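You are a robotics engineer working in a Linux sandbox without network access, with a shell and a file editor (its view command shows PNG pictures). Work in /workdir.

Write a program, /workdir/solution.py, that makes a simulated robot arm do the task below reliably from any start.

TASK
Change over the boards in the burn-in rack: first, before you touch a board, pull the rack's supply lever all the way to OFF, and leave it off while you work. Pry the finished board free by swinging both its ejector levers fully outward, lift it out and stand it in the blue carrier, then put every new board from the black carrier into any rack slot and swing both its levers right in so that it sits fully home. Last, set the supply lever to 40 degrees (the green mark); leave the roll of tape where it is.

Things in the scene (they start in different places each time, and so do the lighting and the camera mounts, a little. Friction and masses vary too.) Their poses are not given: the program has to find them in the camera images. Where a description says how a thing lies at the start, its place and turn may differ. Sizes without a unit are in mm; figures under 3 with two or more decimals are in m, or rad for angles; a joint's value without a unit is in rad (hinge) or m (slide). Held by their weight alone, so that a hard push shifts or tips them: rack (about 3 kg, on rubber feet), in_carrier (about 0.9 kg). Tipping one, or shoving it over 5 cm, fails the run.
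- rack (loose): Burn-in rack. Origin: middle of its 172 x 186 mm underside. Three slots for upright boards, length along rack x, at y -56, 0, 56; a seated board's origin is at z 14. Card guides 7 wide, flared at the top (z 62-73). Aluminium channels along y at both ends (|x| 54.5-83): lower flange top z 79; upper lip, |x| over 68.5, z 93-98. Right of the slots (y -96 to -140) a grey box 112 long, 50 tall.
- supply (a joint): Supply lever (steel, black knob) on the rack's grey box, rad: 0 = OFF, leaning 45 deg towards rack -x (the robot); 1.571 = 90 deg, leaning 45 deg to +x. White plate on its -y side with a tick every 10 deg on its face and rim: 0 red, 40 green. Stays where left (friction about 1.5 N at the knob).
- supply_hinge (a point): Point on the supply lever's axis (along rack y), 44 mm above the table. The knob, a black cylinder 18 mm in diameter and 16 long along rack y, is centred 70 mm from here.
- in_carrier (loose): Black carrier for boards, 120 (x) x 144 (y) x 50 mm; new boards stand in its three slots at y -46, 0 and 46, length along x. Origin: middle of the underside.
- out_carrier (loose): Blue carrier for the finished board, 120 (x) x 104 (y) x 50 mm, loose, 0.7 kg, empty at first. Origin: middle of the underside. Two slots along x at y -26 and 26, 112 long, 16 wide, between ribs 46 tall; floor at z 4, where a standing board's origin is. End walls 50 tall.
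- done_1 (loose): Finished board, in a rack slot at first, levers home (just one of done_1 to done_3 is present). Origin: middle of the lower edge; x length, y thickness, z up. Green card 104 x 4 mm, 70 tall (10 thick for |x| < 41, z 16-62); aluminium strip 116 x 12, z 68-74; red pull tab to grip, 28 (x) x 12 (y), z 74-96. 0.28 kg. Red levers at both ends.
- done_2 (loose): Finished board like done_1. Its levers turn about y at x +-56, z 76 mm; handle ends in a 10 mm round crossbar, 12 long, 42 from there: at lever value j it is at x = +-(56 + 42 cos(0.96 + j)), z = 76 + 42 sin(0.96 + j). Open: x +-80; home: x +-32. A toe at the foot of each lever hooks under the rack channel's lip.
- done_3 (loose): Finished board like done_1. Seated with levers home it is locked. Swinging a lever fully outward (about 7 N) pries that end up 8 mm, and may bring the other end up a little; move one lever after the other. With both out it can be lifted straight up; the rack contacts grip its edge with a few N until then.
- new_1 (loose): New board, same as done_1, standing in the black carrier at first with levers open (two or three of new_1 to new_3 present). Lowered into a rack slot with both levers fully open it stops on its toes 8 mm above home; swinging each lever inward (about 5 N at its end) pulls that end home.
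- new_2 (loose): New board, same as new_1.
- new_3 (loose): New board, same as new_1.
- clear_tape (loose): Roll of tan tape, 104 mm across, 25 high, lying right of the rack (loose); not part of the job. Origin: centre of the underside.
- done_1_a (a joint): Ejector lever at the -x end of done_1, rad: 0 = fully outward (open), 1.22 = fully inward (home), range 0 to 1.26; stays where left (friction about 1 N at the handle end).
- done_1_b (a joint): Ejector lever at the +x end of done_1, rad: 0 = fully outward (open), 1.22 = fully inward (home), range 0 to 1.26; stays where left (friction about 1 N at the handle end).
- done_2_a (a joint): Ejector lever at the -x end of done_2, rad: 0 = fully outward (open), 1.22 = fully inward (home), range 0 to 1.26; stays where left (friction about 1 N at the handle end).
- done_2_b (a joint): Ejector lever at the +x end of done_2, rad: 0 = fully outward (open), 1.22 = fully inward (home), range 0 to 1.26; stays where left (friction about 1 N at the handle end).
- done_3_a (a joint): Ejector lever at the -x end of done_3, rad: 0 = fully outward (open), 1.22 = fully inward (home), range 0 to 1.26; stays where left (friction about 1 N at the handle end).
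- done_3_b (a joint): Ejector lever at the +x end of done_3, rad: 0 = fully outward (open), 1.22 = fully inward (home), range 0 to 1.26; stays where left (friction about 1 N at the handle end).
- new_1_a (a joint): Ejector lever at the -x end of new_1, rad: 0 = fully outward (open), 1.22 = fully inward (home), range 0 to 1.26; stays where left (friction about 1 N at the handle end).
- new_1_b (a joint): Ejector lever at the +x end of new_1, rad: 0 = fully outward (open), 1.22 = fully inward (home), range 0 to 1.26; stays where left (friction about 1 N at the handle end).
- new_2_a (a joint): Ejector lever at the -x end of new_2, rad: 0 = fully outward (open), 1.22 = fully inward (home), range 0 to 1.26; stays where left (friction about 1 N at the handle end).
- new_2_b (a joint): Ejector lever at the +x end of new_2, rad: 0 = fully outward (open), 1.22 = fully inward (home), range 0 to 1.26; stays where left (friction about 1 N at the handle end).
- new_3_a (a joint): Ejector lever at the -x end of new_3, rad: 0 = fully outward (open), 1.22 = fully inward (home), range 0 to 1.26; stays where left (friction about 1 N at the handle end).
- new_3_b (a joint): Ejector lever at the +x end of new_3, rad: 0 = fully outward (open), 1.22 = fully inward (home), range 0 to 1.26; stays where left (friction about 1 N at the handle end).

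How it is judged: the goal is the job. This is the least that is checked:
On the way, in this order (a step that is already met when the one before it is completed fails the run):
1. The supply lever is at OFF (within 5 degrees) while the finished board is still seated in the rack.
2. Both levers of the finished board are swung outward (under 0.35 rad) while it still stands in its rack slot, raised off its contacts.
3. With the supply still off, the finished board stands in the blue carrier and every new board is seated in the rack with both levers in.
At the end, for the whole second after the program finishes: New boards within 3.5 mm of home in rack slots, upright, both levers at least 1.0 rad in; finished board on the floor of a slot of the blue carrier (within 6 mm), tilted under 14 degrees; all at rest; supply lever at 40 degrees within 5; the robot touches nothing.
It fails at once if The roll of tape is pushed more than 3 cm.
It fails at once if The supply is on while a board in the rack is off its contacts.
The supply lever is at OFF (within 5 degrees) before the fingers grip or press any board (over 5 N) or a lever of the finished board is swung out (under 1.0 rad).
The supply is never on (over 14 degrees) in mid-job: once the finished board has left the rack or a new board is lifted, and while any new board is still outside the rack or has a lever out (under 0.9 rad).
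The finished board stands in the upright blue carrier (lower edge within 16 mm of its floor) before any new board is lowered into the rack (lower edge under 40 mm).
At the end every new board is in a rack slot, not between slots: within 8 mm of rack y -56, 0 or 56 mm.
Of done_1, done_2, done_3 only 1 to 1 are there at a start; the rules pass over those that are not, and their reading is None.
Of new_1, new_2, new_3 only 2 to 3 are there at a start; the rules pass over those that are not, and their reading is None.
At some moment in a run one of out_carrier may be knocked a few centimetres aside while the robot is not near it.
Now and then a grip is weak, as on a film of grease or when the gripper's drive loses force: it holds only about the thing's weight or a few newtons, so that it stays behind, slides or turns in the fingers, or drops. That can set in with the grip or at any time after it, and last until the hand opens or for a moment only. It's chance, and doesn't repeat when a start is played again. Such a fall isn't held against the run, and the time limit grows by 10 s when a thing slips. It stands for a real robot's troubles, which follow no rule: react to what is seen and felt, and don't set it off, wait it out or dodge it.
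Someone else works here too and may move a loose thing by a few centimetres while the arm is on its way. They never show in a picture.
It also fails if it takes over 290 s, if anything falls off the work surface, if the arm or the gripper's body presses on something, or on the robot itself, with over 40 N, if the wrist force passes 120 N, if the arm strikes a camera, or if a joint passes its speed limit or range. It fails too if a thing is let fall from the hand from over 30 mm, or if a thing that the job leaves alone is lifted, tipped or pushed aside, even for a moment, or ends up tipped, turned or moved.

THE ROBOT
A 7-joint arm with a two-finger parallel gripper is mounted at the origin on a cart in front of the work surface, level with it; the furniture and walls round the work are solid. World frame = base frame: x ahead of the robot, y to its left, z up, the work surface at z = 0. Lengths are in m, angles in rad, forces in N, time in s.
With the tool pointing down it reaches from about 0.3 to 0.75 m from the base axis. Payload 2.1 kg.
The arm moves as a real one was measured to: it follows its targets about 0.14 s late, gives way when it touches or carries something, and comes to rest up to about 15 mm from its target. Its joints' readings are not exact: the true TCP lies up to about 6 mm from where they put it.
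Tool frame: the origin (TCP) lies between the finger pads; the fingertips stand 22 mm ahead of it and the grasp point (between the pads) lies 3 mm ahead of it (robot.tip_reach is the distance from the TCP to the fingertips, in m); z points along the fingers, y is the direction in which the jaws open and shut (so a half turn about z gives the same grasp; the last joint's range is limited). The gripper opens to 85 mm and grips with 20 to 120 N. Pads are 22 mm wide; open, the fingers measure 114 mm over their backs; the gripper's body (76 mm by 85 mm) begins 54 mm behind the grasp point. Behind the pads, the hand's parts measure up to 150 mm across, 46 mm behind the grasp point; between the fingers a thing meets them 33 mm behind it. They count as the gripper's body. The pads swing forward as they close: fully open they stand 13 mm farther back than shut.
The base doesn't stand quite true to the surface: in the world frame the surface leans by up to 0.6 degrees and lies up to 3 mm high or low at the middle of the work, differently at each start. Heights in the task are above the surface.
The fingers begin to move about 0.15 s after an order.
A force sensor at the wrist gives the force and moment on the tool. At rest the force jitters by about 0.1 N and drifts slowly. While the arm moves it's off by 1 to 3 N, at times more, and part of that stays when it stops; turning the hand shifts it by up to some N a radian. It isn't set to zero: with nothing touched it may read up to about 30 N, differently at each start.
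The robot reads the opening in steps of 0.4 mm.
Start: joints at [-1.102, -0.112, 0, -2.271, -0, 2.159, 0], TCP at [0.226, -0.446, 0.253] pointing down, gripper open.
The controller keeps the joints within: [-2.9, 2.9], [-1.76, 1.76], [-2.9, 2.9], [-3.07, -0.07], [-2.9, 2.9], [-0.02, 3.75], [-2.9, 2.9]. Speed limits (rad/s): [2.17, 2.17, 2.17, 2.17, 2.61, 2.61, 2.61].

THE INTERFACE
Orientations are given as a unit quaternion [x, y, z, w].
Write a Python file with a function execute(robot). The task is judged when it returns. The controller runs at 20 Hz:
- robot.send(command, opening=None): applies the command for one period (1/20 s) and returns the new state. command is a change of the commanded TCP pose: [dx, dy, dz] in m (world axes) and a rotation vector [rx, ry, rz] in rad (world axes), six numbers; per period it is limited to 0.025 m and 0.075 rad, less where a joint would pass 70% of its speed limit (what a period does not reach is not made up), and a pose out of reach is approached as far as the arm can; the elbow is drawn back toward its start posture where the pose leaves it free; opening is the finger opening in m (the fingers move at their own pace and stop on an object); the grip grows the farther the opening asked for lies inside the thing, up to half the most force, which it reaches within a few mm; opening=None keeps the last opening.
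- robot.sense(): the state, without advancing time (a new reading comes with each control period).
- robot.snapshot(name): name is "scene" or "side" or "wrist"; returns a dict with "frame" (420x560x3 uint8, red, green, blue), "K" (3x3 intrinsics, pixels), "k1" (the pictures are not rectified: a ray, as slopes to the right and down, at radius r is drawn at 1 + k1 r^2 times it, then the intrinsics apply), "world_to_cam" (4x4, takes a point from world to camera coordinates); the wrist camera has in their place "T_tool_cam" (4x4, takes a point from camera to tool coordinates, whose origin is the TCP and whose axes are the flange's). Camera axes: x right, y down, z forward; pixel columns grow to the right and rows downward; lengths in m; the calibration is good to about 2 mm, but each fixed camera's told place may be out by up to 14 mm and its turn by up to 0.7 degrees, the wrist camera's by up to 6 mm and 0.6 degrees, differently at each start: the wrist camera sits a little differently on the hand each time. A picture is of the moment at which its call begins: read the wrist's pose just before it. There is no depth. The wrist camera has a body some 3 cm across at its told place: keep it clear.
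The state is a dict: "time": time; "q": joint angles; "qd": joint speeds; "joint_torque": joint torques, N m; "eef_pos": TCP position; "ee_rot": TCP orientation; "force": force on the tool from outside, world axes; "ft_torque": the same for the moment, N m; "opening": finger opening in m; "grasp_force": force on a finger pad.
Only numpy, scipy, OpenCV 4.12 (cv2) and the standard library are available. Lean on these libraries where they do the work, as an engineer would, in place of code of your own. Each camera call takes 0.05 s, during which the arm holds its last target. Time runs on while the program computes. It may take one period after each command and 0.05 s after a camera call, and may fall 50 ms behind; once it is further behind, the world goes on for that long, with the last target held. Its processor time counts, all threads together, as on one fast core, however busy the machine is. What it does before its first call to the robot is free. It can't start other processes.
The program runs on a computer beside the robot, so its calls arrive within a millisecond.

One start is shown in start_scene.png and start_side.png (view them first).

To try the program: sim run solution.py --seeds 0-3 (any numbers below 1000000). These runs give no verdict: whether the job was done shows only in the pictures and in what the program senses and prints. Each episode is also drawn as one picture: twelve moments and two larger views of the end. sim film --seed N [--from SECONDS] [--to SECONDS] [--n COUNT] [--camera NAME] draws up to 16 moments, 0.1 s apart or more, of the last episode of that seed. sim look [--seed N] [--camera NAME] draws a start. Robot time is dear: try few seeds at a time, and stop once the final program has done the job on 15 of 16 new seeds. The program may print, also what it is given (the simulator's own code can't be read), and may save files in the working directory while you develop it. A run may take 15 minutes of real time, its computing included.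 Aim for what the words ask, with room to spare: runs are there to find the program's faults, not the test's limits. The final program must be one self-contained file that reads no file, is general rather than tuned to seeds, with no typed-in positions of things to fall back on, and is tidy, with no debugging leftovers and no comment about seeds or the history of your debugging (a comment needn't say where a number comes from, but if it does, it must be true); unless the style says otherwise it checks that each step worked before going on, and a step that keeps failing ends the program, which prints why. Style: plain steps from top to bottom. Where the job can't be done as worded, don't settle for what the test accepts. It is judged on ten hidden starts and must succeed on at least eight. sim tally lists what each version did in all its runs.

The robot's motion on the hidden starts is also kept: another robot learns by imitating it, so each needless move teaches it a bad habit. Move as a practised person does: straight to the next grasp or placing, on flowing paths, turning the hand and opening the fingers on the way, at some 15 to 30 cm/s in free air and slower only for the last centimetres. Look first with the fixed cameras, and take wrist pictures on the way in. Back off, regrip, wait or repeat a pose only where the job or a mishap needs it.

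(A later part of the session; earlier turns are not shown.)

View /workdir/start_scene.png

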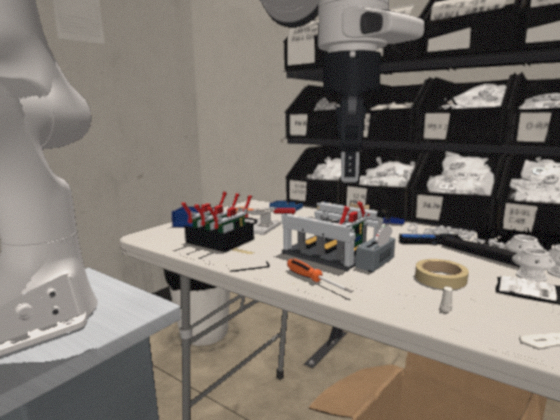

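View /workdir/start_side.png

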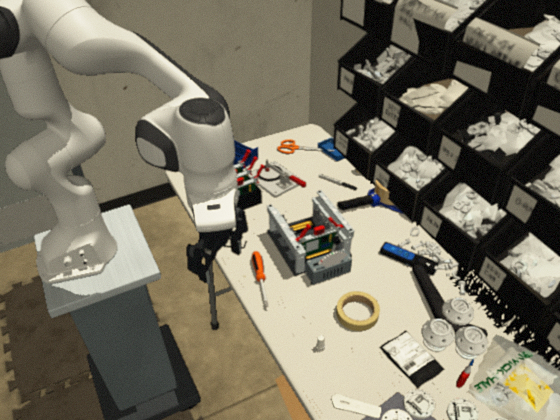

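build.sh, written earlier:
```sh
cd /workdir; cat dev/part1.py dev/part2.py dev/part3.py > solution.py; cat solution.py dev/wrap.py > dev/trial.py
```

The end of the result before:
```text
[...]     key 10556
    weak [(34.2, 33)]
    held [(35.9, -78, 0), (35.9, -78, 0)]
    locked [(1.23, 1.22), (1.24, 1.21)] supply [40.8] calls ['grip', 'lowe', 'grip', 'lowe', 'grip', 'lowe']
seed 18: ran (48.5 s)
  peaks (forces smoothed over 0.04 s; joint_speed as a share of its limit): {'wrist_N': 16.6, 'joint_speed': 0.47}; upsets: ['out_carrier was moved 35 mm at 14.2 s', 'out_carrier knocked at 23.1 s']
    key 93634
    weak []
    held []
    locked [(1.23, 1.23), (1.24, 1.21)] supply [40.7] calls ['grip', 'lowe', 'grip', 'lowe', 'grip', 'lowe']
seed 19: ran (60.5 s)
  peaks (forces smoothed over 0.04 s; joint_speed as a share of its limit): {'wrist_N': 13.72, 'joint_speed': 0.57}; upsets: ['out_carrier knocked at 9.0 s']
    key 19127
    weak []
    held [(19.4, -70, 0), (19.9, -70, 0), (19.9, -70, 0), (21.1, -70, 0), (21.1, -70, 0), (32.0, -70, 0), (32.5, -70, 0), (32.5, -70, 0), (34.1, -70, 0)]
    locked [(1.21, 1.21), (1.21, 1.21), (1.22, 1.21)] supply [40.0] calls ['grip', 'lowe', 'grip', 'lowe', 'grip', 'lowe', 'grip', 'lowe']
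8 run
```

```bash
cd /workdir; sed -n '22,75p' data/r92598.txt | cut -c1-150; python3 dev/show.py 92598 p 10.3 16.5 v | awk 'NR%3==0'; grep -E 'take_new|held|<< (grip|lower)' data/r19127.txt | cut -c1-150 | sed -n 8,22p; python3 dev/show.py 19127 p 0 33; ls -t pics/film* | head -8
```

View /workdir/pics/a.png

```text
  5.05 #10 v5 best<see_supply q=0.43 [1.88]
  5.05 #11 v5 best<see_supply q=0.69 [0.95]
  5.55 #12 v6 fit<see_rack q=0.61 [ 573.19 -226.06   -0.41] [-0.01 -0.03 -5.46] []
  5.55    v6 search see_rack<pry_free s=1.60 [ 572.56 -227.98   -2.94] [ 0.    0.   -7.94] []
  5.55 #13 v6 fit<see_rack q=0.60 [ 573.16 -226.06   -0.36] [-0.03 -0.01 -5.48] []
  6.10 >> swing_lever
  7.55 << swing_lever M [-0.05 -0.25  0.  ] True F [ 1.65 -0.09 22.5 ] err [0. 0. 0.]
  8.10 >> swing_lever
  9.50 << swing_lever M [ 0.1  0.7 -0. ] True F [-2.54  0.42 -0.21] err [0. 0. 0.]
 10.15 #14 v7 see_board<pry_free q=0.69 [ 568.88 -283.38   18.2 ] [ 0.19 -0.05 -5.84] [ 0.04 -0.01]
 10.15 >> grip
 11.00 << grip M [0.62 0.12 0.01] True F [-0.46  1.41  0.5 ] err [-0.16 -0.29  0.52]
 11.00 >> lift
 11.25 #15 v8 fit<see_held_board q=0.64 [  1.21   0.13 -73.21] [ 0.   -0.01 -0.  ] [0.03 0.  ]
 11.25 #16 v8 fit<see_held_board q=0.63 [  1.21   0.13 -73.2 ] [ 0.   -0.01 -0.  ] [0.02 0.  ]
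 11.25 #17 v8 fit<see_held_board q=0.64 [  1.24   0.13 -73.29] [ 0.   -0.01 -0.  ] [0.03 0.  ]
 11.25 #18 v8 fit<see_held_board q=0.63 [  1.24   0.13 -73.33] [ 0.   -0.01 -0.  ] [0.02 0.  ]
 11.70 #19 v9 fit<see_held_board q=0.63 [  2.08   0.12 -73.47] [ 0.   -0.53  0.02] [0.03 0.  ]
 11.70 #20 v9 fit<see_held_board q=0.54 [  7.35   0.08 -78.09] [ 0.   -1.7  -0.02] [0.03 0.  ]
 11.70 #21 v9 fit<see_held_board q=0.63 [  2.03   0.12 -73.44] [ 0.   -0.51  0.01] [0.03 0.  ]
 11.70 #22 v9 fit<see_held_board q=0.73 [ -1.74   0.1  -77.79] [0.   3.67 0.  ] [0.03 0.  ]
 11.70 #23 v9 fit<see_held_board q=0.63 [  3.02   0.11 -74.08] [ 0.   -0.98  0.02] [0.03 0.  ]
 11.70 #24 v9 fit<see_held_board q=0.64 [  2.08   0.12 -73.48] [ 0.   -0.53  0.01] [0.03 0.  ]
 11.70 #25 v9 fit<see_held_board q=0.73 [ -1.92   0.1  -77.69] [ 0.    3.75 -0.  ] [0.03 0.  ]
 11.70 #26 v9 fit<see_held_board q=0.66 [  8.72   0.07 -79.95] [ 0.   -1.89 -0.06] [0.03 0.  ]
 11.70 #27 v9 fit<see_held_board q=0.64 [  2.14   0.11 -73.54] [ 0.   -0.55  0.01] [0.03 0.  ]
 11.70 #28 v9 fit<see_held_board q=0.67 [ -7.43   0.06 -81.82] [ 0.    6.44 -0.01] [0.03 0.  ]
 11.70 << lift M [-0.01 -0.07 -0.01] False F [ 0.21 -0.2  -1.81] err [ 0.22  0.42 33.38]
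 12.00 #29 v10 fit<see_held_board q=0.81 [ -0.44   0.1  -77.55] [0.   3.01 0.02] [0.03 0.  ]
 12.00 #30 v10 fit<see_held_board q=0.73 [ -1.71   0.12 -77.67] [0.   3.67 0.01] [0.03 0.  ]
 12.00 >> lower
 13.70 << lower M [0.39 0.56 0.09] 39.820762612408146 F [-3.88  1.25 10.21] err [0. 0. 0.]
 13.70 >> let_go
 13.90 << let_go M [-0.01  0.05  0.01]  F [ 0.59 -0.02  1.07] err [-0.71  0.42 -1.65]
 14.15    v11 search find_board<pick_up s=0.82 [ 571.38 -280.88   18.2 ] [ 0.    0.   -5.84] []
 14.15 #31 v11 see_board<find_board q=0.87 [ 570.22 -281.24   13.88] [-0.24 -0.06 -6.33] [ 0.12 -0.02]
 14.15 >> grip
 15.15 << grip M [-0.31 -0.09  0.02] True F [ 0.82 -1.    0.47] err [-0.52  0.2  -0.53]
 15.15 >> lift
 15.45 #32 v12 fit<see_held_board q=0.76 [ -0.54   0.06 -73.6 ] [ 0.    0.02 -0.09] [0.08 0.  ]
 15.90 #33 v13 fit<see_held_board q=0.84 [ -2.15   0.04 -73.57] [ 0.    0.97 -0.13] [0.08 0.  ]
 15.90 #34 v13 fit<see_held_board q=0.79 [ -0.42   0.04 -73.64] [ 0.    0.02 -0.11] [0.08 0.  ]
 15.90 << lift M [-0.   -0.11 -0.01] True F [ 0.85  0.44 -1.02] err [ 0.81  0.09 27.96]
 17.75 #35 v14 fit<see_held_board q=0.81 [ -2.97   0.03 -73.02] [ 0.    1.39 -0.2 ] [0.08 0.  ]
 17.75 #36 v14 fit<see_held_board q=0.74 [ -0.5    0.   -73.38] [ 0.    0.02 -0.17] [0.08 0.  ]
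 17.75 #37 v14 fit<see_blue_carrier q=0.85 [502.29 200.85 -13.39] [  0.03  -0.02 -59.66] []
 18.65 #38 v15 fit<see_held_board q=0.83 [ -2.44  -0.07 -73.41] [ 0.    1.15 -0.18] [0.08 0.  ]
 18.65 #39 v15 fit<see_held_board q=0.77 [ -0.37  -0.09 -73.51] [ 0.    0.02 -0.17] [0.08 0.  ]
 18.65 #40 v15 fit<see_blue_carrier q=0.40 [499.42 197.66 -11.44] [ -0.     0.01 -59.41] []
 18.65    v15 search see_blue_carrier<stand_in_blue_carrier s=0.89 [502.29 200.85 -13.39] [  0.   0. 120.] []
 18.65 #41 v15 fit<see_blue_carrier q=0.40 [499.37 197.64 -11.43] [  0.    -0.02 120.62] []
 18.65 #42 v15 fit<see_blue_carrier q=0.18 [500.45 207.43 -13.41] [  0.02   0.02 210.33] []
 18.65 #43 v15 fit<see_blue_carrier q=0.40 [499.42 197.66 -11.44] [ -0.     0.01 -59.41] []
 19.30 #44 v16 fit<see_held_board q=0.83 [ -2.39  -0.08 -73.36] [ 0.    1.12 -0.19] [0.08 0.  ]
10.40 [-1.000e-01 -5.640e+01  1.158e+02] [ 0.6 -0.2 -0.8] [-0.2  0.   0.1] 0.0 32.0
10.55 [  0.6 -57.3  97.9] [0.4 0.1 0.9] [ 0.4 -0.  -0.8] 0.0 32.0
10.70 [  0.8 -57.8  90.2] [0.4 0.3 1.5] [ 0.5 -0.2 -1.4] 0.0 32.0
10.85 [  1.  -57.9  90.1] [0.2 0.4 1.5] [ 0.5 -0.2 -0.6] 0.0 26.0
11.00 [  1.3 -57.2  91. ] [-0.1 -0.3  0.5] [-0.6  1.4  0.5] 60.2 10.8
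11.15 [  1.  -57.3  92.4] [ 0.2 -0.2  1.7] [ 0.3 -0.  -3.7] 60.1 10.8
11.35 [  1.6 -57.9 113.5] [-0.4  0.4  1.5] [ 0.   0.5 -4.1] 60.1 10.8
11.50 [  1.5 -58.2 142.3] [-0.3  0.7  1.2] [ 0.4 -0.3 -3.8] 60.1 10.8
11.65 [  1.6 -58.2 176.6] [-0.5  0.7 -1.2] [ 0.6 -0.2 -1.6] 60.2 10.8
11.85 [  0.6 -57.8 205.5] [0.6 0.2 2.8] [ 0.5 -0.3 -2.1] 60.2 10.8
12.00 [  1.6 -58.  215.3] [-0.4  0.4 -2.3] [ 0.1 -0.4 -1.6] 60.2 10.8
12.20 [  0.4 -57.4 213. ] [ 0.7 -0.2 -0.7] [ 0.3 -0.2 -0.5] 60.1 10.8
12.35 [  0.4 -57.2 209.5] [ 0.6 -0.4  0.3] [ 0.1  0.2 -0.7] 60.1 10.8
12.50 [  1.3 -57.1 204.7] [-0.5 -0.5  0.1] [ 0.5  0.3 -0.4] 60.1 10.8
12.65 [  0.5 -56.5 197. ] [-0.1 -1.1  0.4] [ 0.3  0.2 -1. ] 60.1 10.8
12.80 [ 1.000e-01 -5.730e+01  1.885e+02] [-0.1 -0.3 -0.2] [ 0.5  0.4 -0.7] 60.1 10.8
12.95 [ -0.3 -57.3 177.4] [-0.1 -0.3  0.6] [ 0.6 -0.  -1.3] 60.1 10.8
13.10 [ -0.7 -57.5 167.4] [-0.2 -0.1  0.2] [ 0.4  0.1 -0.8] 60.1 10.8
13.25 [ -1.4 -57.8 158.3] [ 0.1  0.2 -0.1] [ 0.4 -0.1 -0.7] 60.1 10.8
13.40 [ -1.7 -57.5 150.3] [ 0.1 -0.2  0.1] [ 0.1 -0.1 -1.2] 60.1 10.8
13.55 [ -1.9 -57.8 145. ] [ 0.   0.1 -0.2] [ 0.2  0.1 -1.1] 60.1 10.8
13.70 [ -1.9 -58.  136. ] [-0.1  0.4 -1.7] [-4.   0.9 10.2] 64.1 10.8
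13.85 [ -0.9 -58.5 137.8] [-1.   0.5 -1.9] [ 0.9 -0.4  1.7] 60.4 10.8
14.00 [ -3.2 -57.3 137.1] [ 1.5 -0.7 -0.6] [-0.4  0.1  0.9] 0.0 30.9
14.15 [  1.6 -57.1 142.3] [-1.6 -0.7 -1.8] [0.7 0.2 1.5] 0.0 32.0
14.35 [  1.3 -56.9 136.7] [-0.  -0.3 -0.3] [ 1.1 -0.3  1.4] 0.0 32.0
14.50 [  2.3 -56.  119.1] [-0.6 -0.5 -1. ] [0.8 0.3 1.2] 0.0 32.0
14.65 [  2.1 -55.8  98.4] [-0.   0.1 -0.3] [ 0.7 -0.2 -0.5] 0.0 32.0
14.80 [  2.8 -55.2  87.5] [-0.5 -0.1  0.5] [ 0.9 -0.5 -0.3] 0.0 32.0
14.95 [  2.9 -55.2  86.2] [-0.6 -0.1  1. ] [ 0.6 -0.2  0.2] 0.0 32.0
15.10 [  3.1 -55.2  87.5] [-0.7 -0.  -0.3] [ 0.8 -0.8  1.1] 26.9 11.5
15.25 [  2.8 -55.5  88.1] [-0.4  0.3 -0.1] [ 0.9 -0.4 -1.3] 60.7 10.8
15.40 [  1.6 -55.1  94.9] [ 0.8 -0.1  2.2] [ 0.6 -0.6 -3.3] 60.5 10.8
15.60 [  3.  -55.8 127.4] [-0.7  0.5  1.3] [ 0.9 -0.3 -2.3] 47.6 11.2
15.75 [  1.9 -55.5 160.8] [0.4 0.2 0.1] [ 0.6 -0.1 -2.7] 47.2 11.2
15.90 [  1.5 -55.5 191.4] [ 0.8  0.2 -0.4] [ 0.8  0.5 -1. ] 47.2 11.2
16.10 [  0.9 -53.9 213. ] [0.9 0.6 2.2] [ 0.3 -0.9 -1.4] 47.2 11.2
16.25 [  1.  -44.3 220.4] [-1.1 -1.1 -1.1] [ 1.3 -0.4 -1.4] 47.2 11.2
16.40 [ -4.4 -28.2 218.7] [ 0.3 -1.   0.6] [ 0.7 -0.4 -2. ] 47.2 11.2
 14.25 #25 v11 fit<see_held_board q=1.00 [  0.38  -0.05 -73.26] [ 0.    0.04 -0.09] [-0.01  0.  ]
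 15.45 << lower M [-0.06  0.21  0.  ] 3.346144378861715 F [-0.85 -0.06  5.3 ] err [0. 0. 0.]
 15.45 #27 v12 fit<see_held_board q=1.00 [  0.43  -0.05 -73.13] [ 0.   -0.01 -0.08] [-0.01  0.  ]
 15.45 #28 v12 fit<see_held_board q=1.00 [  0.34  -0.05 -73.1 ] [ 0.    0.04 -0.08] [-0.01  0.  ]
 17.95 #33 v15 see_board<take_new_board q=0.58 [460.41 -61.41  -1.38] [0.21 0.19 7.41] [-0.    0.02]
 18.00 #37 v16 see_board<take_new_board q=0.80 [460.86 -60.97  -1.37] [0.17 0.2  7.4 ] [-0.02 -0.01]
 19.05 << grip M [0.31 0.02 0.1 ] True F [-0.05  0.99  3.49] err [-0.76  0.01 -0.56]
 19.35 #38 v17 fit<see_held_board q=0.98 [ -1.19   0.1  -69.8 ] [ 0.    0.23 -0.04] [0.01 0.  ]
 19.85 #39 v18 fit<see_held_board q=0.98 [ -1.22   0.1  -69.76] [ 0.    0.27 -0.06] [0.01 0.  ]
 19.85 #40 v18 fit<see_held_board q=0.98 [ -1.15   0.1  -69.79] [ 0.    0.23 -0.06] [0.01 0.  ]
 21.05 #41 v19 fit<see_held_board q=0.96 [ -0.99   0.1  -69.95] [ 0.    0.13 -0.09] [0.01 0.  ]
 21.05 #42 v19 fit<see_held_board q=0.96 [ -1.16   0.1  -69.88] [ 0.    0.23 -0.08] [0.01 0.  ]
 22.70 << lower M [0.12 0.32 0.  ] 0.006888325032664011 F [-0.81  0.57  6.27] err [0. 0. 0.]
 30.65 #48 v22 see_board<take_new_board q=0.88 [452.66 -15.37  -0.38] [0.   0.48 7.39] [0.01 0.01]
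 31.75 << grip M [0.31 0.19 0.06] True F [-0.86  1.32  3.2 ] err [-0.49 -0.2  -0.18]
pics/film_57_19.png
pics/film_57_18.png
pics/film_57_17.png
pics/film_57_16.png
pics/film_57_15.png
pics/film_57_14.png
pics/film_57_13.png
pics/film_57_5.png
```

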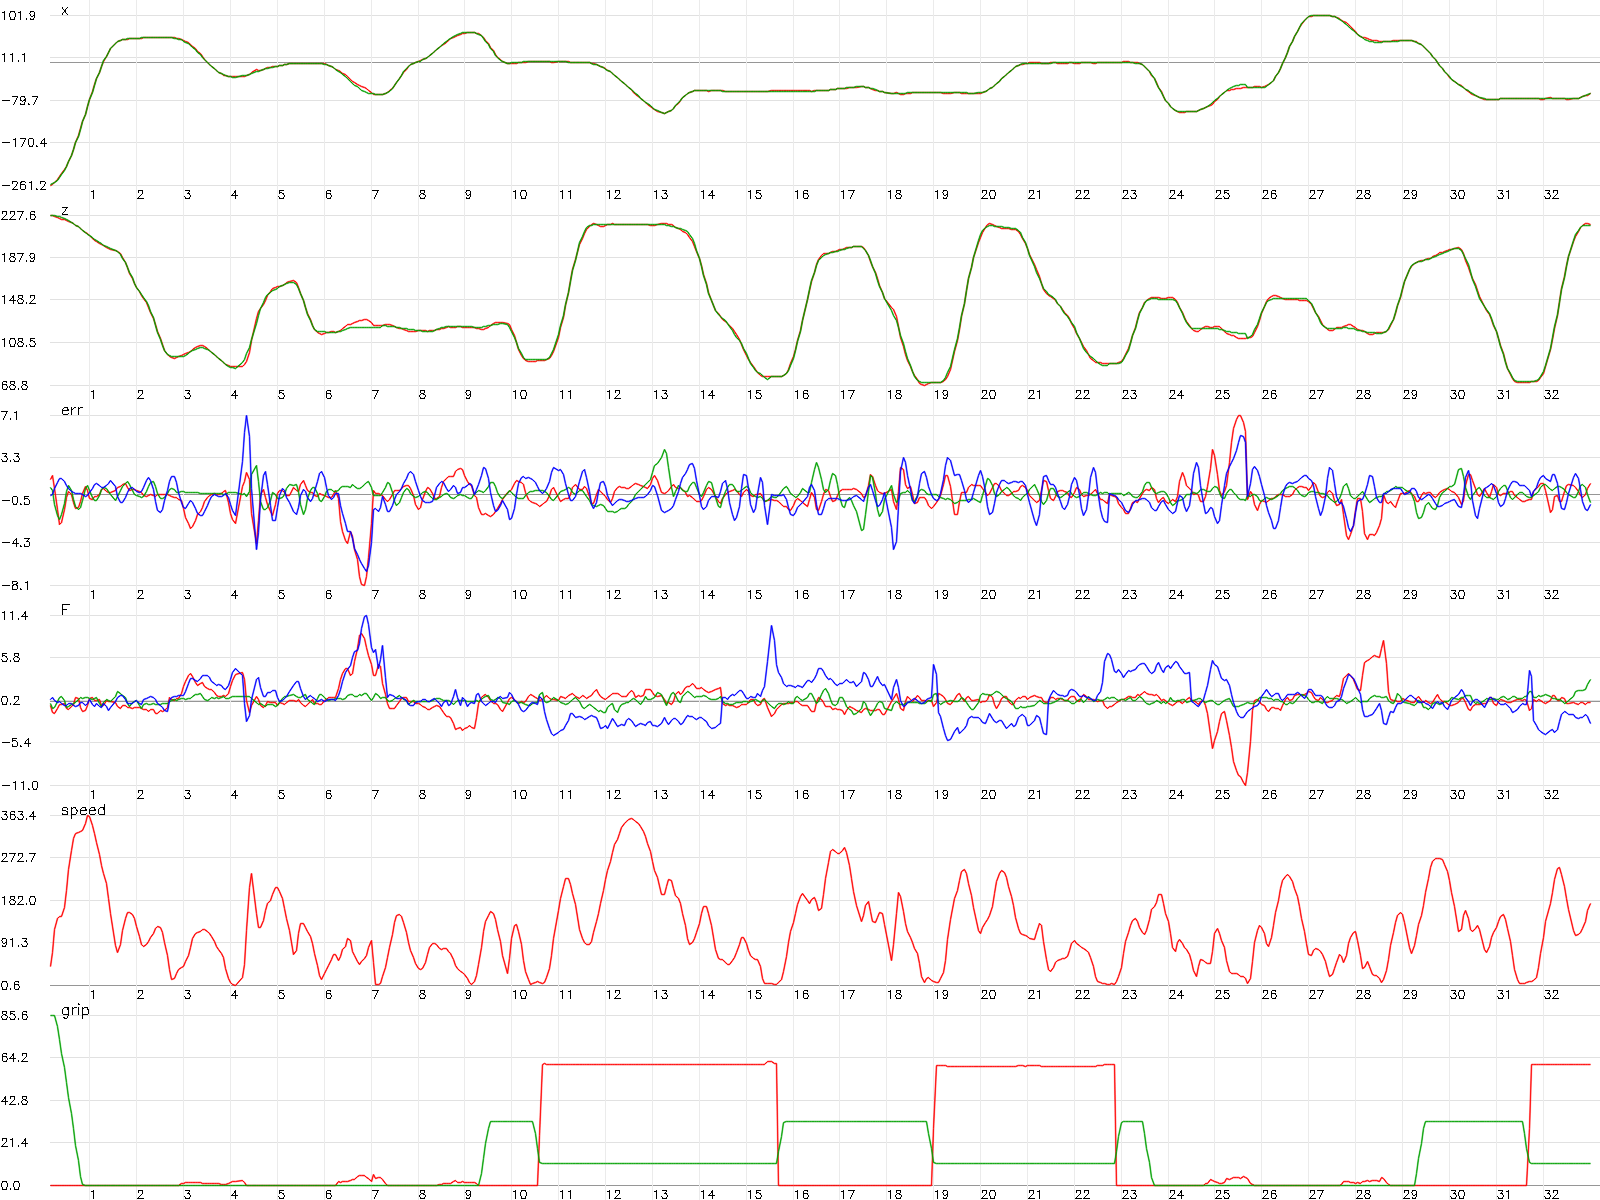

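```bash
cd /workdir; python3 dev/show.py 92598 1 12 14 19 37 40; tail -n +76 data/r92598.txt | grep -v -E '>>|held' | cut -c1-140 | head -40
```

View /workdir/pics/b.png

```text
 19.30 #46 v16 fit<see_blue_carrier q=0.97 [499.55 197.66  -1.81] [  0.01  -0.02 -59.63] []
 19.85 #49 v17 fit<see_blue_carrier q=0.88 [499.59 198.29  -1.84] [  0.02  -0.   -59.61] []
 21.25 << lower M [ 0.    0.18 -0.01] -2.4935130830091996 F [-0.34 -0.18  3.41] err [0. 0. 0.]
 21.25 #52 v18 fit<see_blue_carrier q=0.97 [499.86 199.13  -0.41] [  0.01   0.03 -59.65] []
 21.50 << let_go M [-0.01  0.01  0.01]  F [ 0.34 -0.03  2.17] err [-0.31 -0.07 -0.01]
 22.00    v19 search stand_in_blue_carrier<execute s=0.84 [519.79 209.77   3.6 ] [  0.     0.   -59.65] []
 23.25    v20 search find_board<see_new_boards s=1.00 [445.   32.5   4. ] [0. 0. 0.] []
 23.25 #53 v20 see_board<find_board q=0.48 [447.9   31.88   0.35] [ 0.1  -0.02 -0.32] [0.02 0.03]
 23.25 #54 v20 see_board<see_new_boards q=0.51 [449.09 -61.08  -0.19] [ 0.17 -0.02  0.15] [0.03 0.  ]
 23.25 #55 v20 see_board<see_new_boards q=0.40 [448.2  -12.09   0.62] [ 0.04 -0.02  0.57] [0.03 0.  ]
 23.80 #56 v21 see_board<take_new_board q=0.90 [449.2  -56.67  -3.02] [ 0.19 -0.05 -0.63] [ 0.02 -0.02]
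 25.05 << grip M [ 0.17 -0.02 -0.01] True F [ 0.6   0.75 -0.98] err [-0.5   0.01 -0.62]
 25.85 << lift M [-0.01  0.03 -0.  ] True F [ 0.23  0.04 -2.43] err [ 0.71 -0.26 31.29]
 27.15 #62 v24 fit<see_rack q=0.95 [ 574.1  -227.04   -4.1 ] [-0.13 -0.22 -5.68] []
 28.80 << lower M [ 0.14  0.32 -0.01] -0.3948186981138635 F [-0.49  0.28  5.74] err [0. 0. 0.]
 29.00 << let_go M [0.   0.17 0.  ]  F [-0.15 -0.2   3.8 ] err [-0.13 -0.05 -0.08]
 31.75 << swing_lever M [ 0.26  2.63 -0.01] True F [-9.24  1.06 -1.72] err [0. 0. 0.]
 34.65 << swing_lever M [-0.17 -2.09  0.  ] True F [ 7.34 -0.78 -2.39] err [0. 0. 0.]
 35.15 #63 v25 see_board<lock_in q=0.91 [ 580.21 -172.68    5.9 ] [ 0.24 -0.24 -6.19] [1.21 1.2 ]
 35.15 #64 v25 fit<see_rack q=0.75 [ 575.65 -226.83   -1.28] [ 0.01 -0.12 -6.21] []
 36.30    v26 search find_board<see_new_boards s=0.87 [447.9  -10.61   4.  ] [ 0.    0.   -0.32] []
 36.30 #65 v26 see_board<find_board q=0.46 [446.95 -10.14   2.47] [-0.04 -0.12  0.76] [0.02 0.05]
 36.30 #66 v26 see_board<see_new_boards q=0.38 [446.73  36.83   1.82] [-0.09 -0.14  0.  ] [-0.03  0.01]
 36.90 #67 v27 see_board<take_new_board q=0.69 [448.17 -12.06  -1.85] [-0.11 -0.12 -0.84] [ 0.03 -0.  ]
 38.05 << grip M [ 0.33 -0.   -0.02] True F [0.5  0.89 1.1 ] err [-0.42  0.23 -0.13]
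 38.85 << lift M [ 0.05  0.03 -0.  ] True F [ 1.05 -0.15 -1.78] err [ 0.82  0.2  30.45]
 40.40 #73 v30 fit<see_rack q=0.97 [ 575.91 -227.11   -4.38] [-0.05 -0.27 -6.23] []
 42.05 << lower M [ 0.22  0.41 -0.02] -0.5650656988591546 F [-0.71  0.42  6.93] err [0. 0. 0.]
 42.25 << let_go M [ 0.02  0.22 -0.01]  F [-0.41 -0.18  4.5 ] err [-0.11 -0.06 -0.06]
 45.60 << swing_lever M [0.45 3.77 0.  ] True F [-13.18   1.58  -2.9 ] err [0. 0. 0.]
 48.50 << swing_lever M [-0.2  -1.89 -0.  ] True F [ 6.67 -0.67 -1.52] err [0. 0. 0.]
 49.00 #74 v31 see_board<lock_in q=0.91 [ 576.21 -227.85    5.89] [ 0.16 -0.28 -6.48] [1.21 1.2 ]
 49.00 #75 v31 fit<see_rack q=0.86 [ 577.61 -226.99   -2.23] [ 0.03 -0.25 -6.48] []
 51.70 << push_supply M [-0.05  0.27  0.  ]  F [-1.44  0.12  0.88] err [0. 0. 0.]
 52.55 #76 v32 fit<see_rack q=0.90 [ 578.19 -226.3    -4.42] [ 0.25 -0.48 -6.57] []
 52.55 #77 v32 best<see_supply q=0.86 [41.21]
 52.55 #78 v32 best<see_supply q=0.33 [36.3]
 52.55 #79 v32 best<see_supply q=0.86 [41.16]
```

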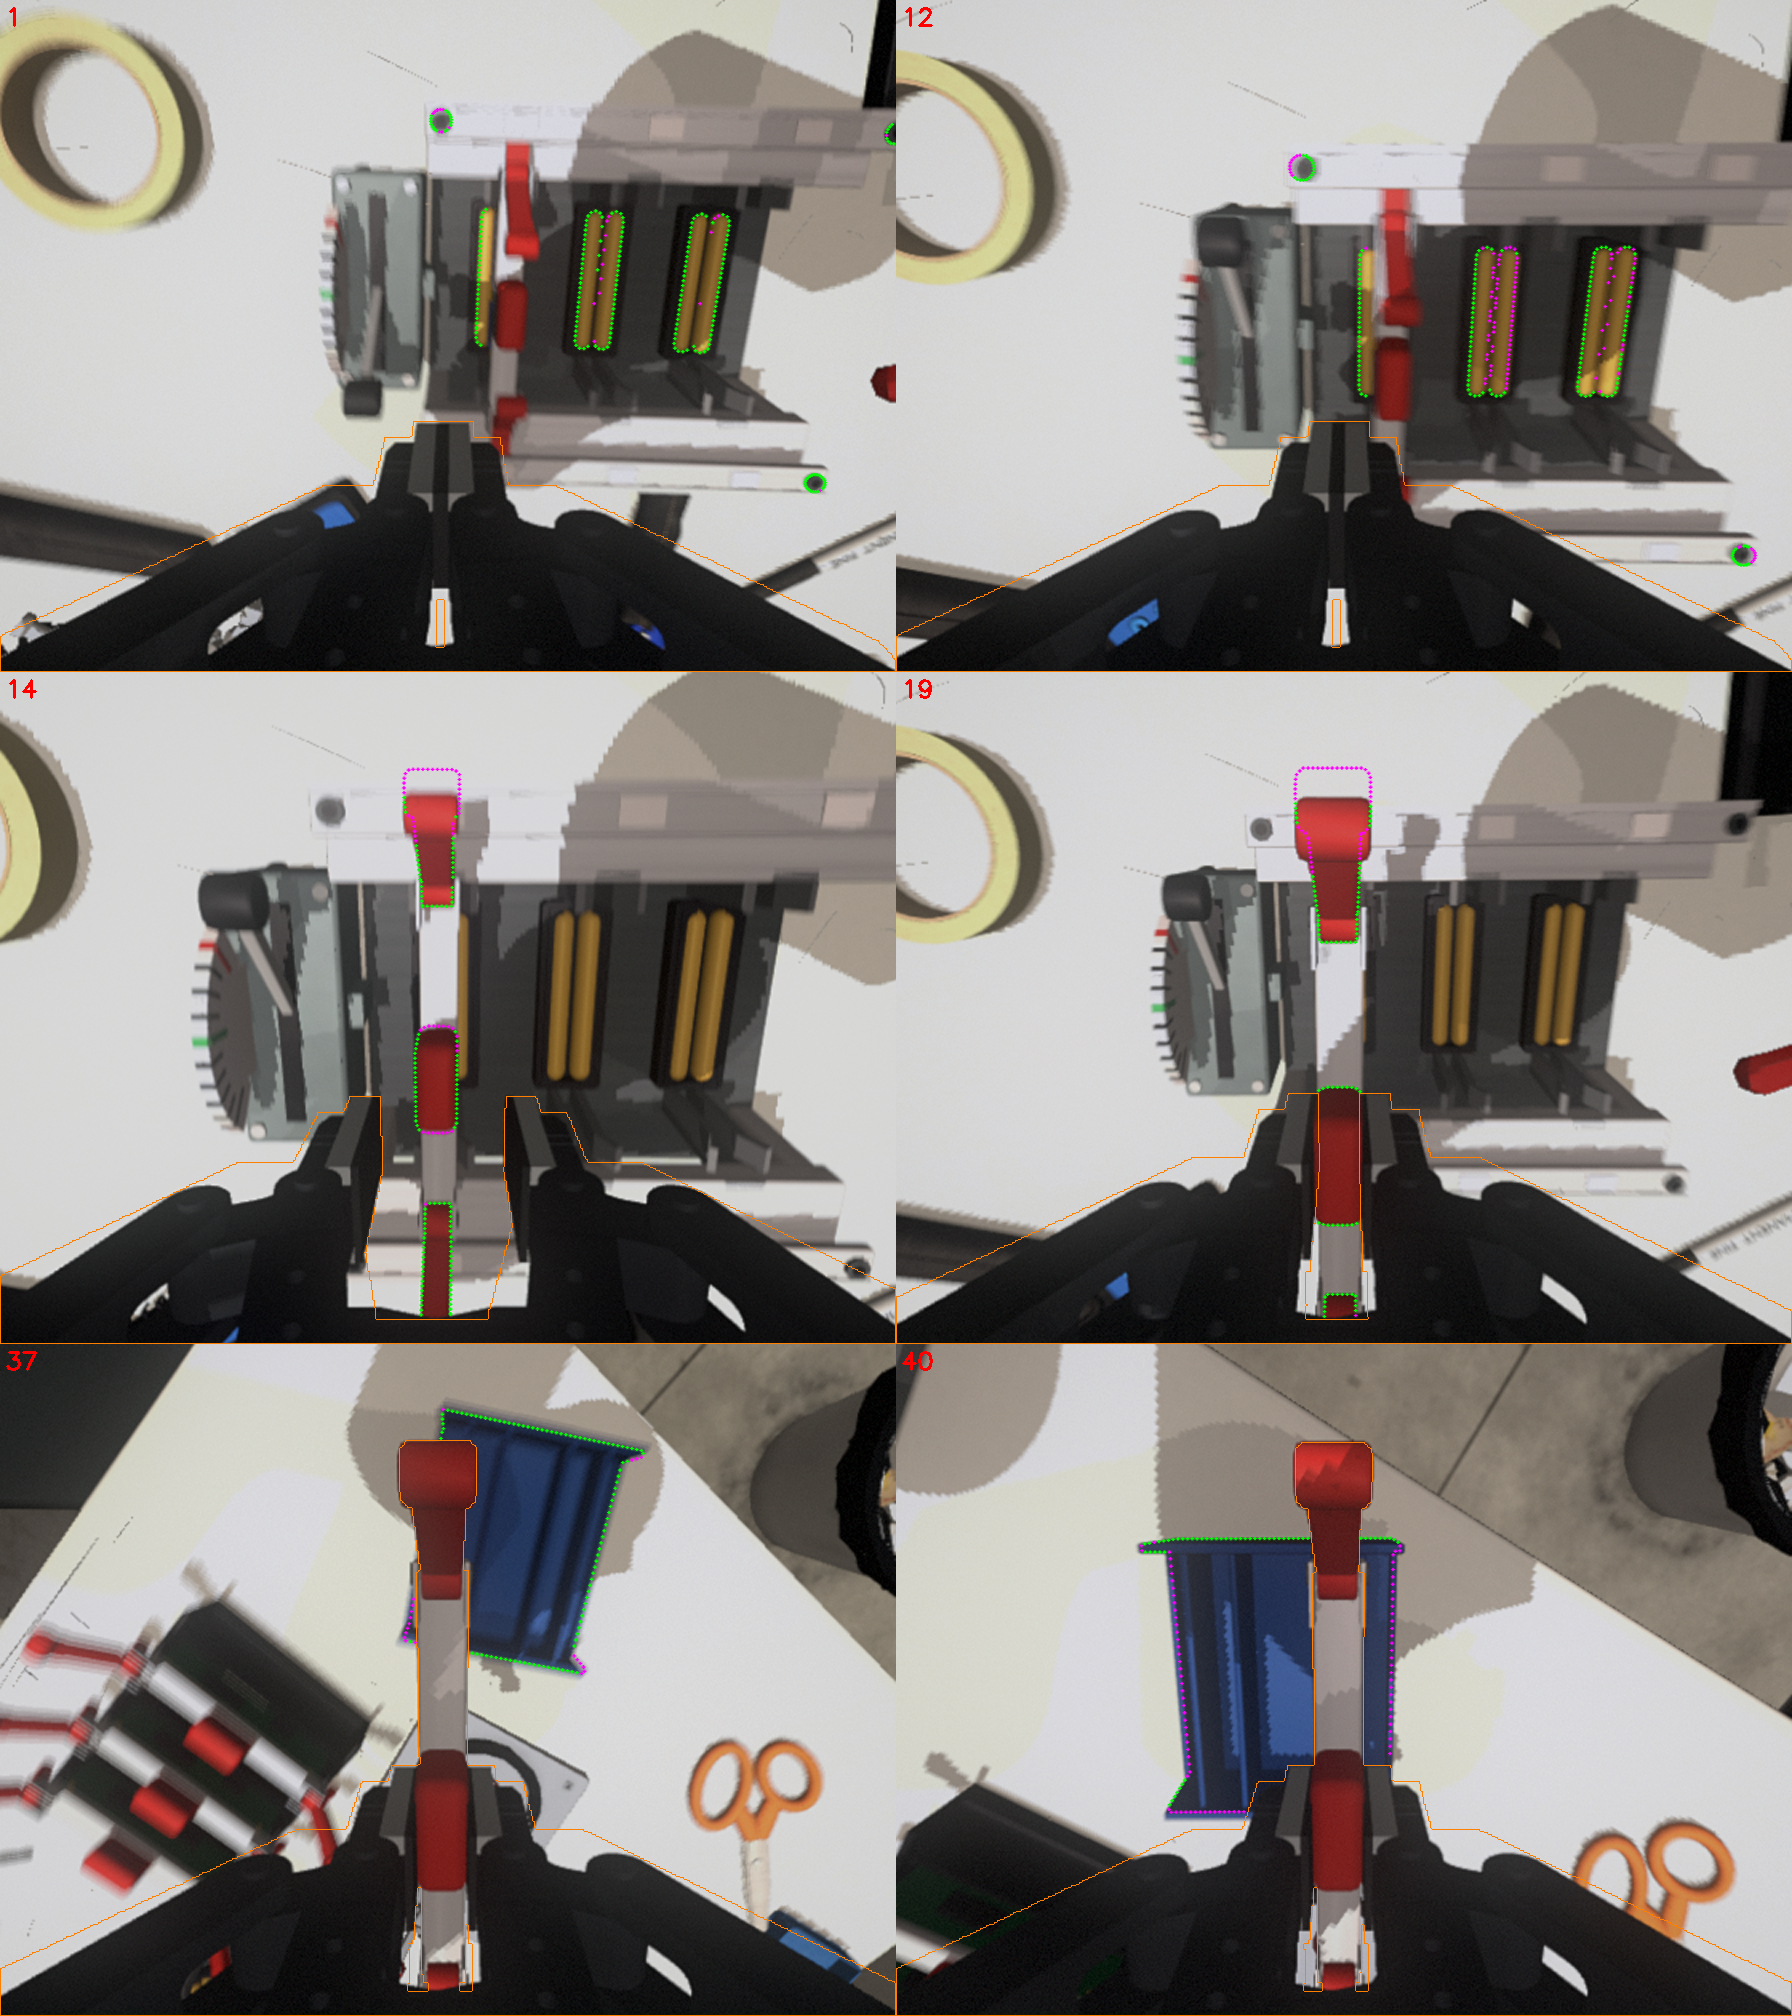

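```bash
cd /workdir; PYTHONPATH=dev python3 - <<'E'
from ed import *
sub('dev/part2.py',[("""        self.state = self.robot.sense()
        self.keep_time()

        def frame""","""        self.read(self.robot.sense())

        def frame"""),
("""    def keep_time(self):
        self.clock += min(self.state["time"] - self.last_time, 4 * PERIOD)
        self.last_time = self.state["time"]
""","""    def read(self, state):
        \"\"\"Take a new state.  The plan's clock waits if the program has computed for long.\"\"\"
        self.clock += min(state["time"] - self.state["time"], 4 * PERIOD)
        self.state = state
"""),("""        self.clock, self.last_time = 0.0, self.state["time"]""","        self.clock = 0.0"),
("        self.state = self.robot.send(command, self.opening)\n","        self.read(self.robot.send(command, self.opening))\n"),("        self.keep_time()\n",""),
("        path = np.array([self.goal, *poses])","        self.read(self.robot.sense())\n        path = np.array([self.goal, *poses])")])
p='dev/part3.py'
sub(p,[("""    def wrist_view(self):
        self.arm.state = self.robot.sense()
""","""    def wrist_view(self, sharp=False):
        \"\"\"A wrist picture; a sharp one is taken when the move under way has nearly ended.\"\"\"
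        if sharp:
            self.arm.wait_for(lambda _: np.linalg.norm(self.arm.velocity()) < 0.055, 0.6)
        self.arm.read(self.robot.sense())
"""),("BLUR_LAG = 0.003 ","BLUR_LAG = 0.005 "),
("see_held_board(cell), 0.11, 4 * MM)","see_held_board(cell), 0.11, 1 * MM)"),("0.05, 1 * MM)","0.05, 3 * MM)"),("0.04, 1 * MM)","0.04, 2 * MM)"),
("    cell.black = np.r_[black[:2], 0, 0, 0, 0]\n","    cell.blue[2] = cell.rack[2]\n    cell.black = np.r_[black[:2], cell.rack[2], 0, 0, 0]\n"),
("> 6 * MM:\n            continue","> 8 * MM:\n            continue"),
("[1, 0, 1, 0, 1, 0], 0, 0]","[1, 0, 1, 0, 1, 0], board[6:]]")])
sub(p,[("""    if quality < 0.55:
        return False
    cell.blue""","""    if quality < 0.45:
        return False
    cell.blue""")])
cut(p,"def see_board(","def see_held_board",'''def fit_board(view, pose, near_lever, far_lever):
    """(state, quality) of a board standing near a pose with its levers near the given values."""
    return view.fit(board_model, np.r_[pose[:6], near_lever, far_lever],
                    [4 * MM, 4 * MM, 3 * MM, 0.006, 0.004, 0.05, 0.06, 0.06])


def find_board(cell, view, near, span, turn):
    """The state of a board with open levers that stands within span and turn (degrees) of a pose, or None."""
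    guess, score = view.search(board_marks(0), near, span, near[5] + np.radians(np.arange(-turn, turn + 1, 3)))
    return fit_board(view, cell.levelled(guess), 0, 0)[0] if score > 0.5 else None


def see_new_boards(cell, view):
    """The boards standing in the black carrier, from right to left."""
    near = shifted(cell.black, z=CARRIER_FLOOR_Z)
    first = find_board(cell, view, near, 0.12, 24)
    if first is not None and view.share("blue", apply(matrix(first), grid((-30, 0, 30), (-16, 16), [40]))) > 0.6:
        view.hide(board_model(first))    # that is the finished board in the blue carrier
        first = find_board(cell, view, near, 0.12, 24)
    if first is None:
        return []
    others = [find_board(cell, view, shifted(first, y=k * BLACK_PITCH), 6 * MM, 0) for k in (-2, -1, 1, 2)]
    return sorted([first] + [state for state in others if state is not None], key=lambda state: state[1])


''')
cut(p,"def crossbar_push","# ---------------------------------------------------------------- carrying",'''def beside_crossbar(side, value, outside):
    """The x, in a board's frame, of the fingertips when they touch a lever's crossbar from outside or inside."""
    return lever_point(side, value)[0] + side * (5 + PAD_HALF_WIDTH) * (1 if outside else -1)


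def swing_lever(cell, slot, side, values, heights):
    """Push a lever of the board in a slot from one value to another; True if the fingers get there."""
    path = [shifted(cell.rack, beside_crossbar(side, value, values[1] > values[0]), slot, z)
            for value, z in zip(values, heights)]
    return cell.arm.press(*path, speed=SLOW, limit=15, slack=5.5, touch=8)


''')
cut(p,"def lift(","def lower(",'''def lift(cell, board):
    """Lift the gripped board clear, checking on the way; False if it is sliding out of the fingers."""
    arm, rise = cell.arm, CARRY_Z - (board[2] - cell.rack[2]) / MM
    arm.start(shifted(arm.goal, z=rise), speed=0.26)
    for in_slot, remaining, most_slide in ((True, rise - 10, 5), (False, 35, 12)):
        if not arm.run(within=remaining, limit=18):
            raise Failure("the board is stuck in its slot")
        see_held_board(cell, in_slot)
        if cell.held[2] < -(GRIP_Z + most_slide) * MM or arm.state["grasp_force"] < 15:
            return False
    return True


''')
cut(p,"def let_go","# ---------------------------------------------------------------- the steps",'''def let_go(cell):
    arm = cell.arm
    arm.holding, arm.opening, cell.held = False, READY, None
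    arm.wait_for(lambda state: state["opening"] > 0.016, 1.0)


def find_again(cell, place):
    """Open the hand over the slot that a board has slid into, and find the board there."""
    cell.arm.brake()
    let_go(cell)
    cell.arm.go(shifted(cell.levelled(place), z=130), speed=MEDIUM, within=10)
    board = find_board(cell, cell.wrist_view(sharp=True), place, 0.025, 6)
    if board is None:
        raise Dropped
    return board


def pick_up(cell, board):
    """Take a standing board out of its slot, setting it back and gripping afresh if it slips."""
    arm = cell.arm
    for _ in range(TRIES + 1):
        try:
            if grip(cell, board):
                if lift(cell, board):
                    return
                arm.brake()
                see_held_board(cell)
                if lower(cell, cell.levelled(board), 42, 7) > 15:
                    lift(cell, board)    # it does not go back down, so it must not be let go
                    return
        except Dropped:
            pass
        board = find_again(cell, board)
    raise Failure("the board keeps slipping out of the fingers")


''')
sub(p,[("""    arm, rise = cell.arm, CARRY_Z - (board[2] - cell.rack[2]) / MM
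""","""    arm, rise = cell.arm, CARRY_Z - held_in(cell, cell.rack)[2]
"""),("def lift(cell, board):","def lift(cell):"),("lift(cell, board)","lift(cell)")])
cut(p,"def pry_free","def stand_in_blue_carrier",'''def pry_free(cell, slot):
    """Swing both levers of the finished board out.  Returns the raised board's state."""
    arm = cell.arm
    for _ in range(TRIES):
        arm.opening = 0.0
        arm.go(shifted(cell.rack, 0, slot, 160), within=15)
        see_rack(cell, cell.wrist_view(sharp=True))
        swung = True
        for side, z in ((-1, 120.5), (1, 123)):
            arm.go(shifted(cell.rack, 0, slot, z), speed=MEDIUM, within=4 if side < 0 else 15)
            swung &= swing_lever(cell, slot, side, (LEVER_HOME, -0.08), (z, z + 1))
        arm.opening = READY
        arm.go(shifted(cell.rack, 0, slot, 128), speed=MEDIUM, within=8)
        view = cell.wrist_view(sharp=True)
        board, quality = best(fit_board(view, shifted(cell.rack, 0, slot, ON_TOES_Z), value, 0) for value in (0, 0.25))
        if swung and quality > 0.6 and max(board[6:]) < 0.15:
            cell.slots = {}
            return board
        cell.slots[slot] = (ON_TOES_Z, 0)
    raise Failure("the finished board's levers do not swing out")


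''')
cut(p,"def stand_in_blue_carrier","def take_new_board",'''def carry_to_blue_carrier(cell):
    """Carry the held board over the blue carrier.  Returns its slot that is farther from the black one."""
    arm = cell.arm
    for _ in range(TRIES):
        arm.go(hand_for(cell, shifted(cell.blue, z=CARRY_Z)), within=60)
        if see_blue_carrier(cell, see_held_board(cell), 0.11, 1 * MM):
            slot = max(BLUE_SLOTS, key=lambda y: np.linalg.norm((shifted(cell.blue, y=y) - cell.black)[:2]))
            arm.go(hand_for(cell, shifted(cell.blue, y=slot, z=CARRY_Z)), within=25)
            return slot
        search_carriers(cell)
    raise Failure("the wrist camera does not find the blue carrier")


def lower_into_blue_carrier(cell, slot):
    arm = cell.arm
    for _ in range(2 * TRIES):
        arm.go(hand_for(cell, shifted(cell.blue, y=slot, z=68)), within=14)
        before = cell.blue
        if not see_blue_carrier(cell, see_held_board(cell), 0.05, 3 * MM):
            arm.go(hand_for(cell, shifted(cell.blue, y=slot, z=CARRY_Z)))
            see_blue_carrier(cell, see_held_board(cell), 0.11, 4 * MM)
        elif np.linalg.norm((cell.blue - before)[:2]) < 8 * MM:    # else it has been moved: follow it, look again
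            arm.go(hand_for(cell, shifted(cell.blue, y=slot, z=60)), within=6)
            above_floor = lower(cell, shifted(cell.blue, y=slot, z=CARRIER_FLOOR_Z), 38, 5)
            see_blue_carrier(cell, see_held_board(cell), 0.04, 2 * MM)
            if above_floor < 8 and abs(held_in(cell, cell.blue)[1] - slot) < 7:
                return
            arm.go(shifted(arm.goal, z=64 - above_floor), speed=MEDIUM, within=10)
    raise Failure("the finished board does not go into the blue carrier")


def stand_in_blue_carrier(cell):
    slot = carry_to_blue_carrier(cell)
    try:
        lower_into_blue_carrier(cell, slot)
    except Dropped:    # it may well have slid into the slot
        cell.arm.brake()
    let_go(cell)
    cell.arm.go(shifted(cell.blue, y=slot, z=190), within=70)
    if find_board(cell, cell.wrist_view(), shifted(cell.blue, y=slot, z=CARRIER_FLOOR_Z), 0.02, 0) is None:
        raise Failure("the finished board does not stand in the blue carrier")


''')
cut(p,"def take_new_board","def set_supply",'''def take_new_board(cell):
    """Take the rightmost board out of the black carrier.  Returns how many were standing in it."""
    arm = cell.arm
    arm.opening = READY
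    arm.go(shifted(cell.black, 25, 0, 200), within=25)
    boards = see_new_boards(cell, cell.wrist_view())
    count = len(boards)
    for _ in range(TRIES):
        if boards:
            arm.go(shifted(cell.levelled(boards[0]), z=138), within=12)
            board, quality = fit_board(cell.wrist_view(), boards[0], 0, 0)
            if quality > 0.55:
                cell.black = shifted(boards[1] if boards[1:] else board, z=-CARRIER_FLOOR_Z)
                pick_up(cell, board)
                return count
        arm.go(shifted(cell.black, 25, 0, 220))
        boards = see_new_boards(cell, cell.wrist_view())
        count = max(count, len(boards))
    raise Failure("the wrist camera finds no new board")


def lower_into_rack(cell, slot):
    """Lower the held board into the guides of a slot, as far as it goes."""
    arm, nudge = cell.arm, 0.0
    arm.go(hand_for(cell, shifted(cell.rack, 0, slot, 108)), within=14)
    for _ in range(TRIES + 1):
        see_rack(cell, see_held_board(cell))
        arm.go(hand_for(cell, shifted(cell.rack, nudge, slot, 86)), speed=MEDIUM, within=5)
        above_toes = lower(cell, shifted(cell.rack, nudge, slot, ON_TOES_Z), 42, 9)
        if above_toes < 10:
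            return
        # The moment tells which end of the card has caught on its guide.
        nudge += 1.2 * np.sign(arm.moment() @ matrix(cell.rack)[:3, 1])
        arm.go(shifted(arm.goal, z=100 - ON_TOES_Z - above_toes), speed=MEDIUM)
    raise Failure("the new board does not go into its slot")


def stand_in_rack(cell, slot):
    """Carry the held board to a rack slot, set it down on its toes and let go."""
    cell.arm.go(hand_for(cell, shifted(cell.rack, 0, slot, CARRY_Z)), within=28)
    for attempt in range(TRIES):
        try:
            if attempt == 0:
                lower_into_rack(cell, slot)
            elif grip(cell, find_again(cell, shifted(cell.rack, 0, slot, ON_TOES_Z))):
                see_held_board(cell, in_slot=True)
                lower(cell, shifted(cell.rack, 0, slot, ON_TOES_Z), 42, 14)
            see_held_board(cell)
            if held_in(cell, cell.rack)[2] < ON_TOES_Z + 3:
                let_go(cell)
                return
        except Dropped:
            pass
    raise Failure("the new board does not go down onto its toes")


def lock_in(cell, slot):
    """Swing both levers of the board in a slot right in, and check that it sits home."""
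    arm = cell.arm
    arm.go(shifted(cell.rack, 0, slot, OVER_LEVERS_Z), within=32)
    arm.opening = 0.0
    cell.slots[slot] = (SEATED_Z, LEVER_HOME)
    for _ in range(TRIES):
        for side, end in ((-1, 1.29), (1, 1.33)):    # past home, as the board has some play along its slot
            hop(arm, cell.rack, beside_crossbar(side, 0, True) + 7 * side, slot, 124.5)
            swing_lever(cell, slot, side, (0, end), (124.5, 121.5))
        arm.go(shifted(arm.goal, 3, 0, 65), within=15)
        view = cell.wrist_view()
        see_rack(cell, view)
        board, quality = fit_board(view, shifted(cell.rack, 0, slot, SEATED_Z), LEVER_HOME, LEVER_HOME)
        if quality > 0.6 and min(board[6:]) > 1.1 and board[2] - cell.rack[2] < (SEATED_Z + 2.5) * MM:
            return
    raise Failure("the new board's levers do not pull it home")


''')
sub('dev/wrap.py',[("'weak',","'newseen',sorted({t[1].split()[0] for t in _L['txt'] if not isinstance(t,str) and 'search find_board<see_new' in t[1]}),[t[1][-4:] for t in _L['txt'] if not isinstance(t,str) and 'search find_board<see_new' in t[1]],'\\nweak',"),("abs(f[4][2]+.073)>.003","abs(f[4][2]+.072)>.0035"),("_L['txt']=[t if","_L['txt']=[t if")])
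E
sh dev/build.sh; sim run dev/trial.py --seeds 15,20-26 | grep -v -E 'printed|drawn'
```

```text
seed 15: ran (63.24 s, 0.09 s of it while the program computed)
  peaks (forces smoothed over 0.04 s; joint_speed as a share of its limit): {'wrist_N': 13.43, 'joint_speed': 0.66}; upsets: ['out_carrier knocked at 32.7 s']
    key 92598
    newseen ['v14', 'v21', 'v28'] ['1.00', '1.00', '0.84', '0.00', '0.29', '1.00', '0.13', '0.98', '0.07', '0.29', '0.96', '0.04', '0.00', '0.00', '0.00'] 
    weak []
    held []
    locked [(1.21, 1.22), (1.22, 1.18), (1.22, 1.18)] supply [40.8] calls ['grip', 'lowe', 'grip', 'lowe', 'grip', 'lowe', 'grip', 'lowe']
seed 20: ran (63.48 s, 0.08 s of it while the program computed)
  peaks (forces smoothed over 0.04 s; joint_speed as a share of its limit): {'wrist_N': 11.32, 'joint_speed': 0.44}; upsets: ['out_carrier was moved 26 mm at 13.5 s']
    key 65281
    newseen ['v14', 'v21', 'v28'] ['1.00', '0.03', '0.81', '0.77', '0.03', '1.00', '0.08', '1.00', '0.00', '0.09', '1.00', '0.00', '0.10', '0.00', '0.00'] 
    weak []
    held []
    locked [(1.2, 1.22), (1.23, 1.18), (1.23, 1.16)] supply [40.4] calls ['grip', 'lowe', 'grip', 'lowe', 'grip', 'lowe', 'grip', 'lowe']
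seed 21: ran (2.9 s)
  peaks (forces smoothed over 0.04 s; joint_speed as a share of its limit): {'wrist_N': 1.2, 'joint_speed': 0.3}
    Stopped: the wrist camera does not see the supply knob
    key 77252
    newseen [] [] 
    weak []
    held []
    locked [] supply [] calls []
seed 22: ran (64.23 s, 0.08 s of it while the program computed)
  peaks (forces smoothed over 0.04 s; joint_speed as a share of its limit): {'wrist_N': 12.85, 'joint_speed': 0.46}
    key 26541
    newseen ['v14', 'v21', 'v28'] ['1.00', '0.00', '0.84', '1.00', '0.00', '1.00', '0.07', '1.00', '0.00', '0.18', '1.00', '0.00', '0.08', '0.00', '0.00'] 
    weak []
    held []
    locked [(1.17, 1.21), (1.23, 1.2), (1.22, 1.18)] supply [40.1] calls ['grip', 'lowe', 'grip', 'lowe', 'grip', 'lowe', 'grip', 'lowe']
seed 23: ran (66.01 s, 0.11 s of it while the program computed)
  peaks (forces smoothed over 0.04 s; joint_speed as a share of its limit): {'wrist_N': 11.29, 'joint_speed': 0.47}; upsets: ['out_carrier was moved 27 mm at 13.8 s', 'out_carrier knocked at 37.7 s']
    key 51811
    newseen ['v14', 'v21', 'v28'] ['1.00', '1.00', '0.77', '0.10', '0.10', '1.00', '0.00', '0.10', '1.00', '0.00', '1.00', '0.00', '0.10', '0.00', '0.11'] 
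    weak []
    held []
    locked [(1.23, 1.19), (1.23, 1.18), (1.23, 1.16)] supply [40.5] calls ['grip', 'lowe', 'grip', 'lowe', 'grip', 'lowe', 'grip', 'lowe']
seed 24: ran (49.15 s)
  peaks (forces smoothed over 0.04 s; joint_speed as a share of its limit): {'wrist_N': 12.61, 'joint_speed': 0.42}; upsets: ['out_carrier was moved 35 mm at 13.5 s', 'out_carrier knocked at 46.2 s']
    key 36955
    newseen ['v14', 'v21'] ['1.00', '0.00', '0.10', '0.82', '0.07', '1.00', '0.00', '0.10', '0.22', '0.00'] 
    weak []
    held []
    locked [(1.2, 1.21), (1.23, 1.2)] supply [40.5] calls ['grip', 'lowe', 'grip', 'lowe', 'grip', 'lowe']
seed 25: ran (48.95 s)
  peaks (forces smoothed over 0.04 s; joint_speed as a share of its limit): {'wrist_N': 11.8, 'joint_speed': 0.47}
    key 23544
    newseen ['v14', 'v21'] ['1.00', '0.10', '0.09', '1.00', '0.10', '1.00', '0.00', '0.08', '0.00', '0.00'] 
    weak []
    held []
    locked [(1.17, 1.22), (1.23, 1.2)] supply [40.2] calls ['grip', 'lowe', 'grip', 'lowe', 'grip', 'lowe']
seed 26: ran (62.75 s)
  peaks (forces smoothed over 0.04 s; joint_speed as a share of its limit): {'wrist_N': 12.04, 'joint_speed': 0.66}; upsets: ['out_carrier knocked at 17.3 s']
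    key 84859
    newseen ['v14', 'v21', 'v28'] ['1.00', '0.00', '0.07', '0.84', '1.00', '1.00', '0.00', '0.07', '1.00', '0.22', '1.00', '0.00', '0.00', '0.22', '0.00'] 
    weak []
    held []
    locked [(1.14, 1.23), (1.22, 1.19), (1.22, 1.18)] supply [40.4] calls ['grip', 'lowe', 'grip', 'lowe', 'grip', 'lowe', 'grip', 'lowe']
8 run
```

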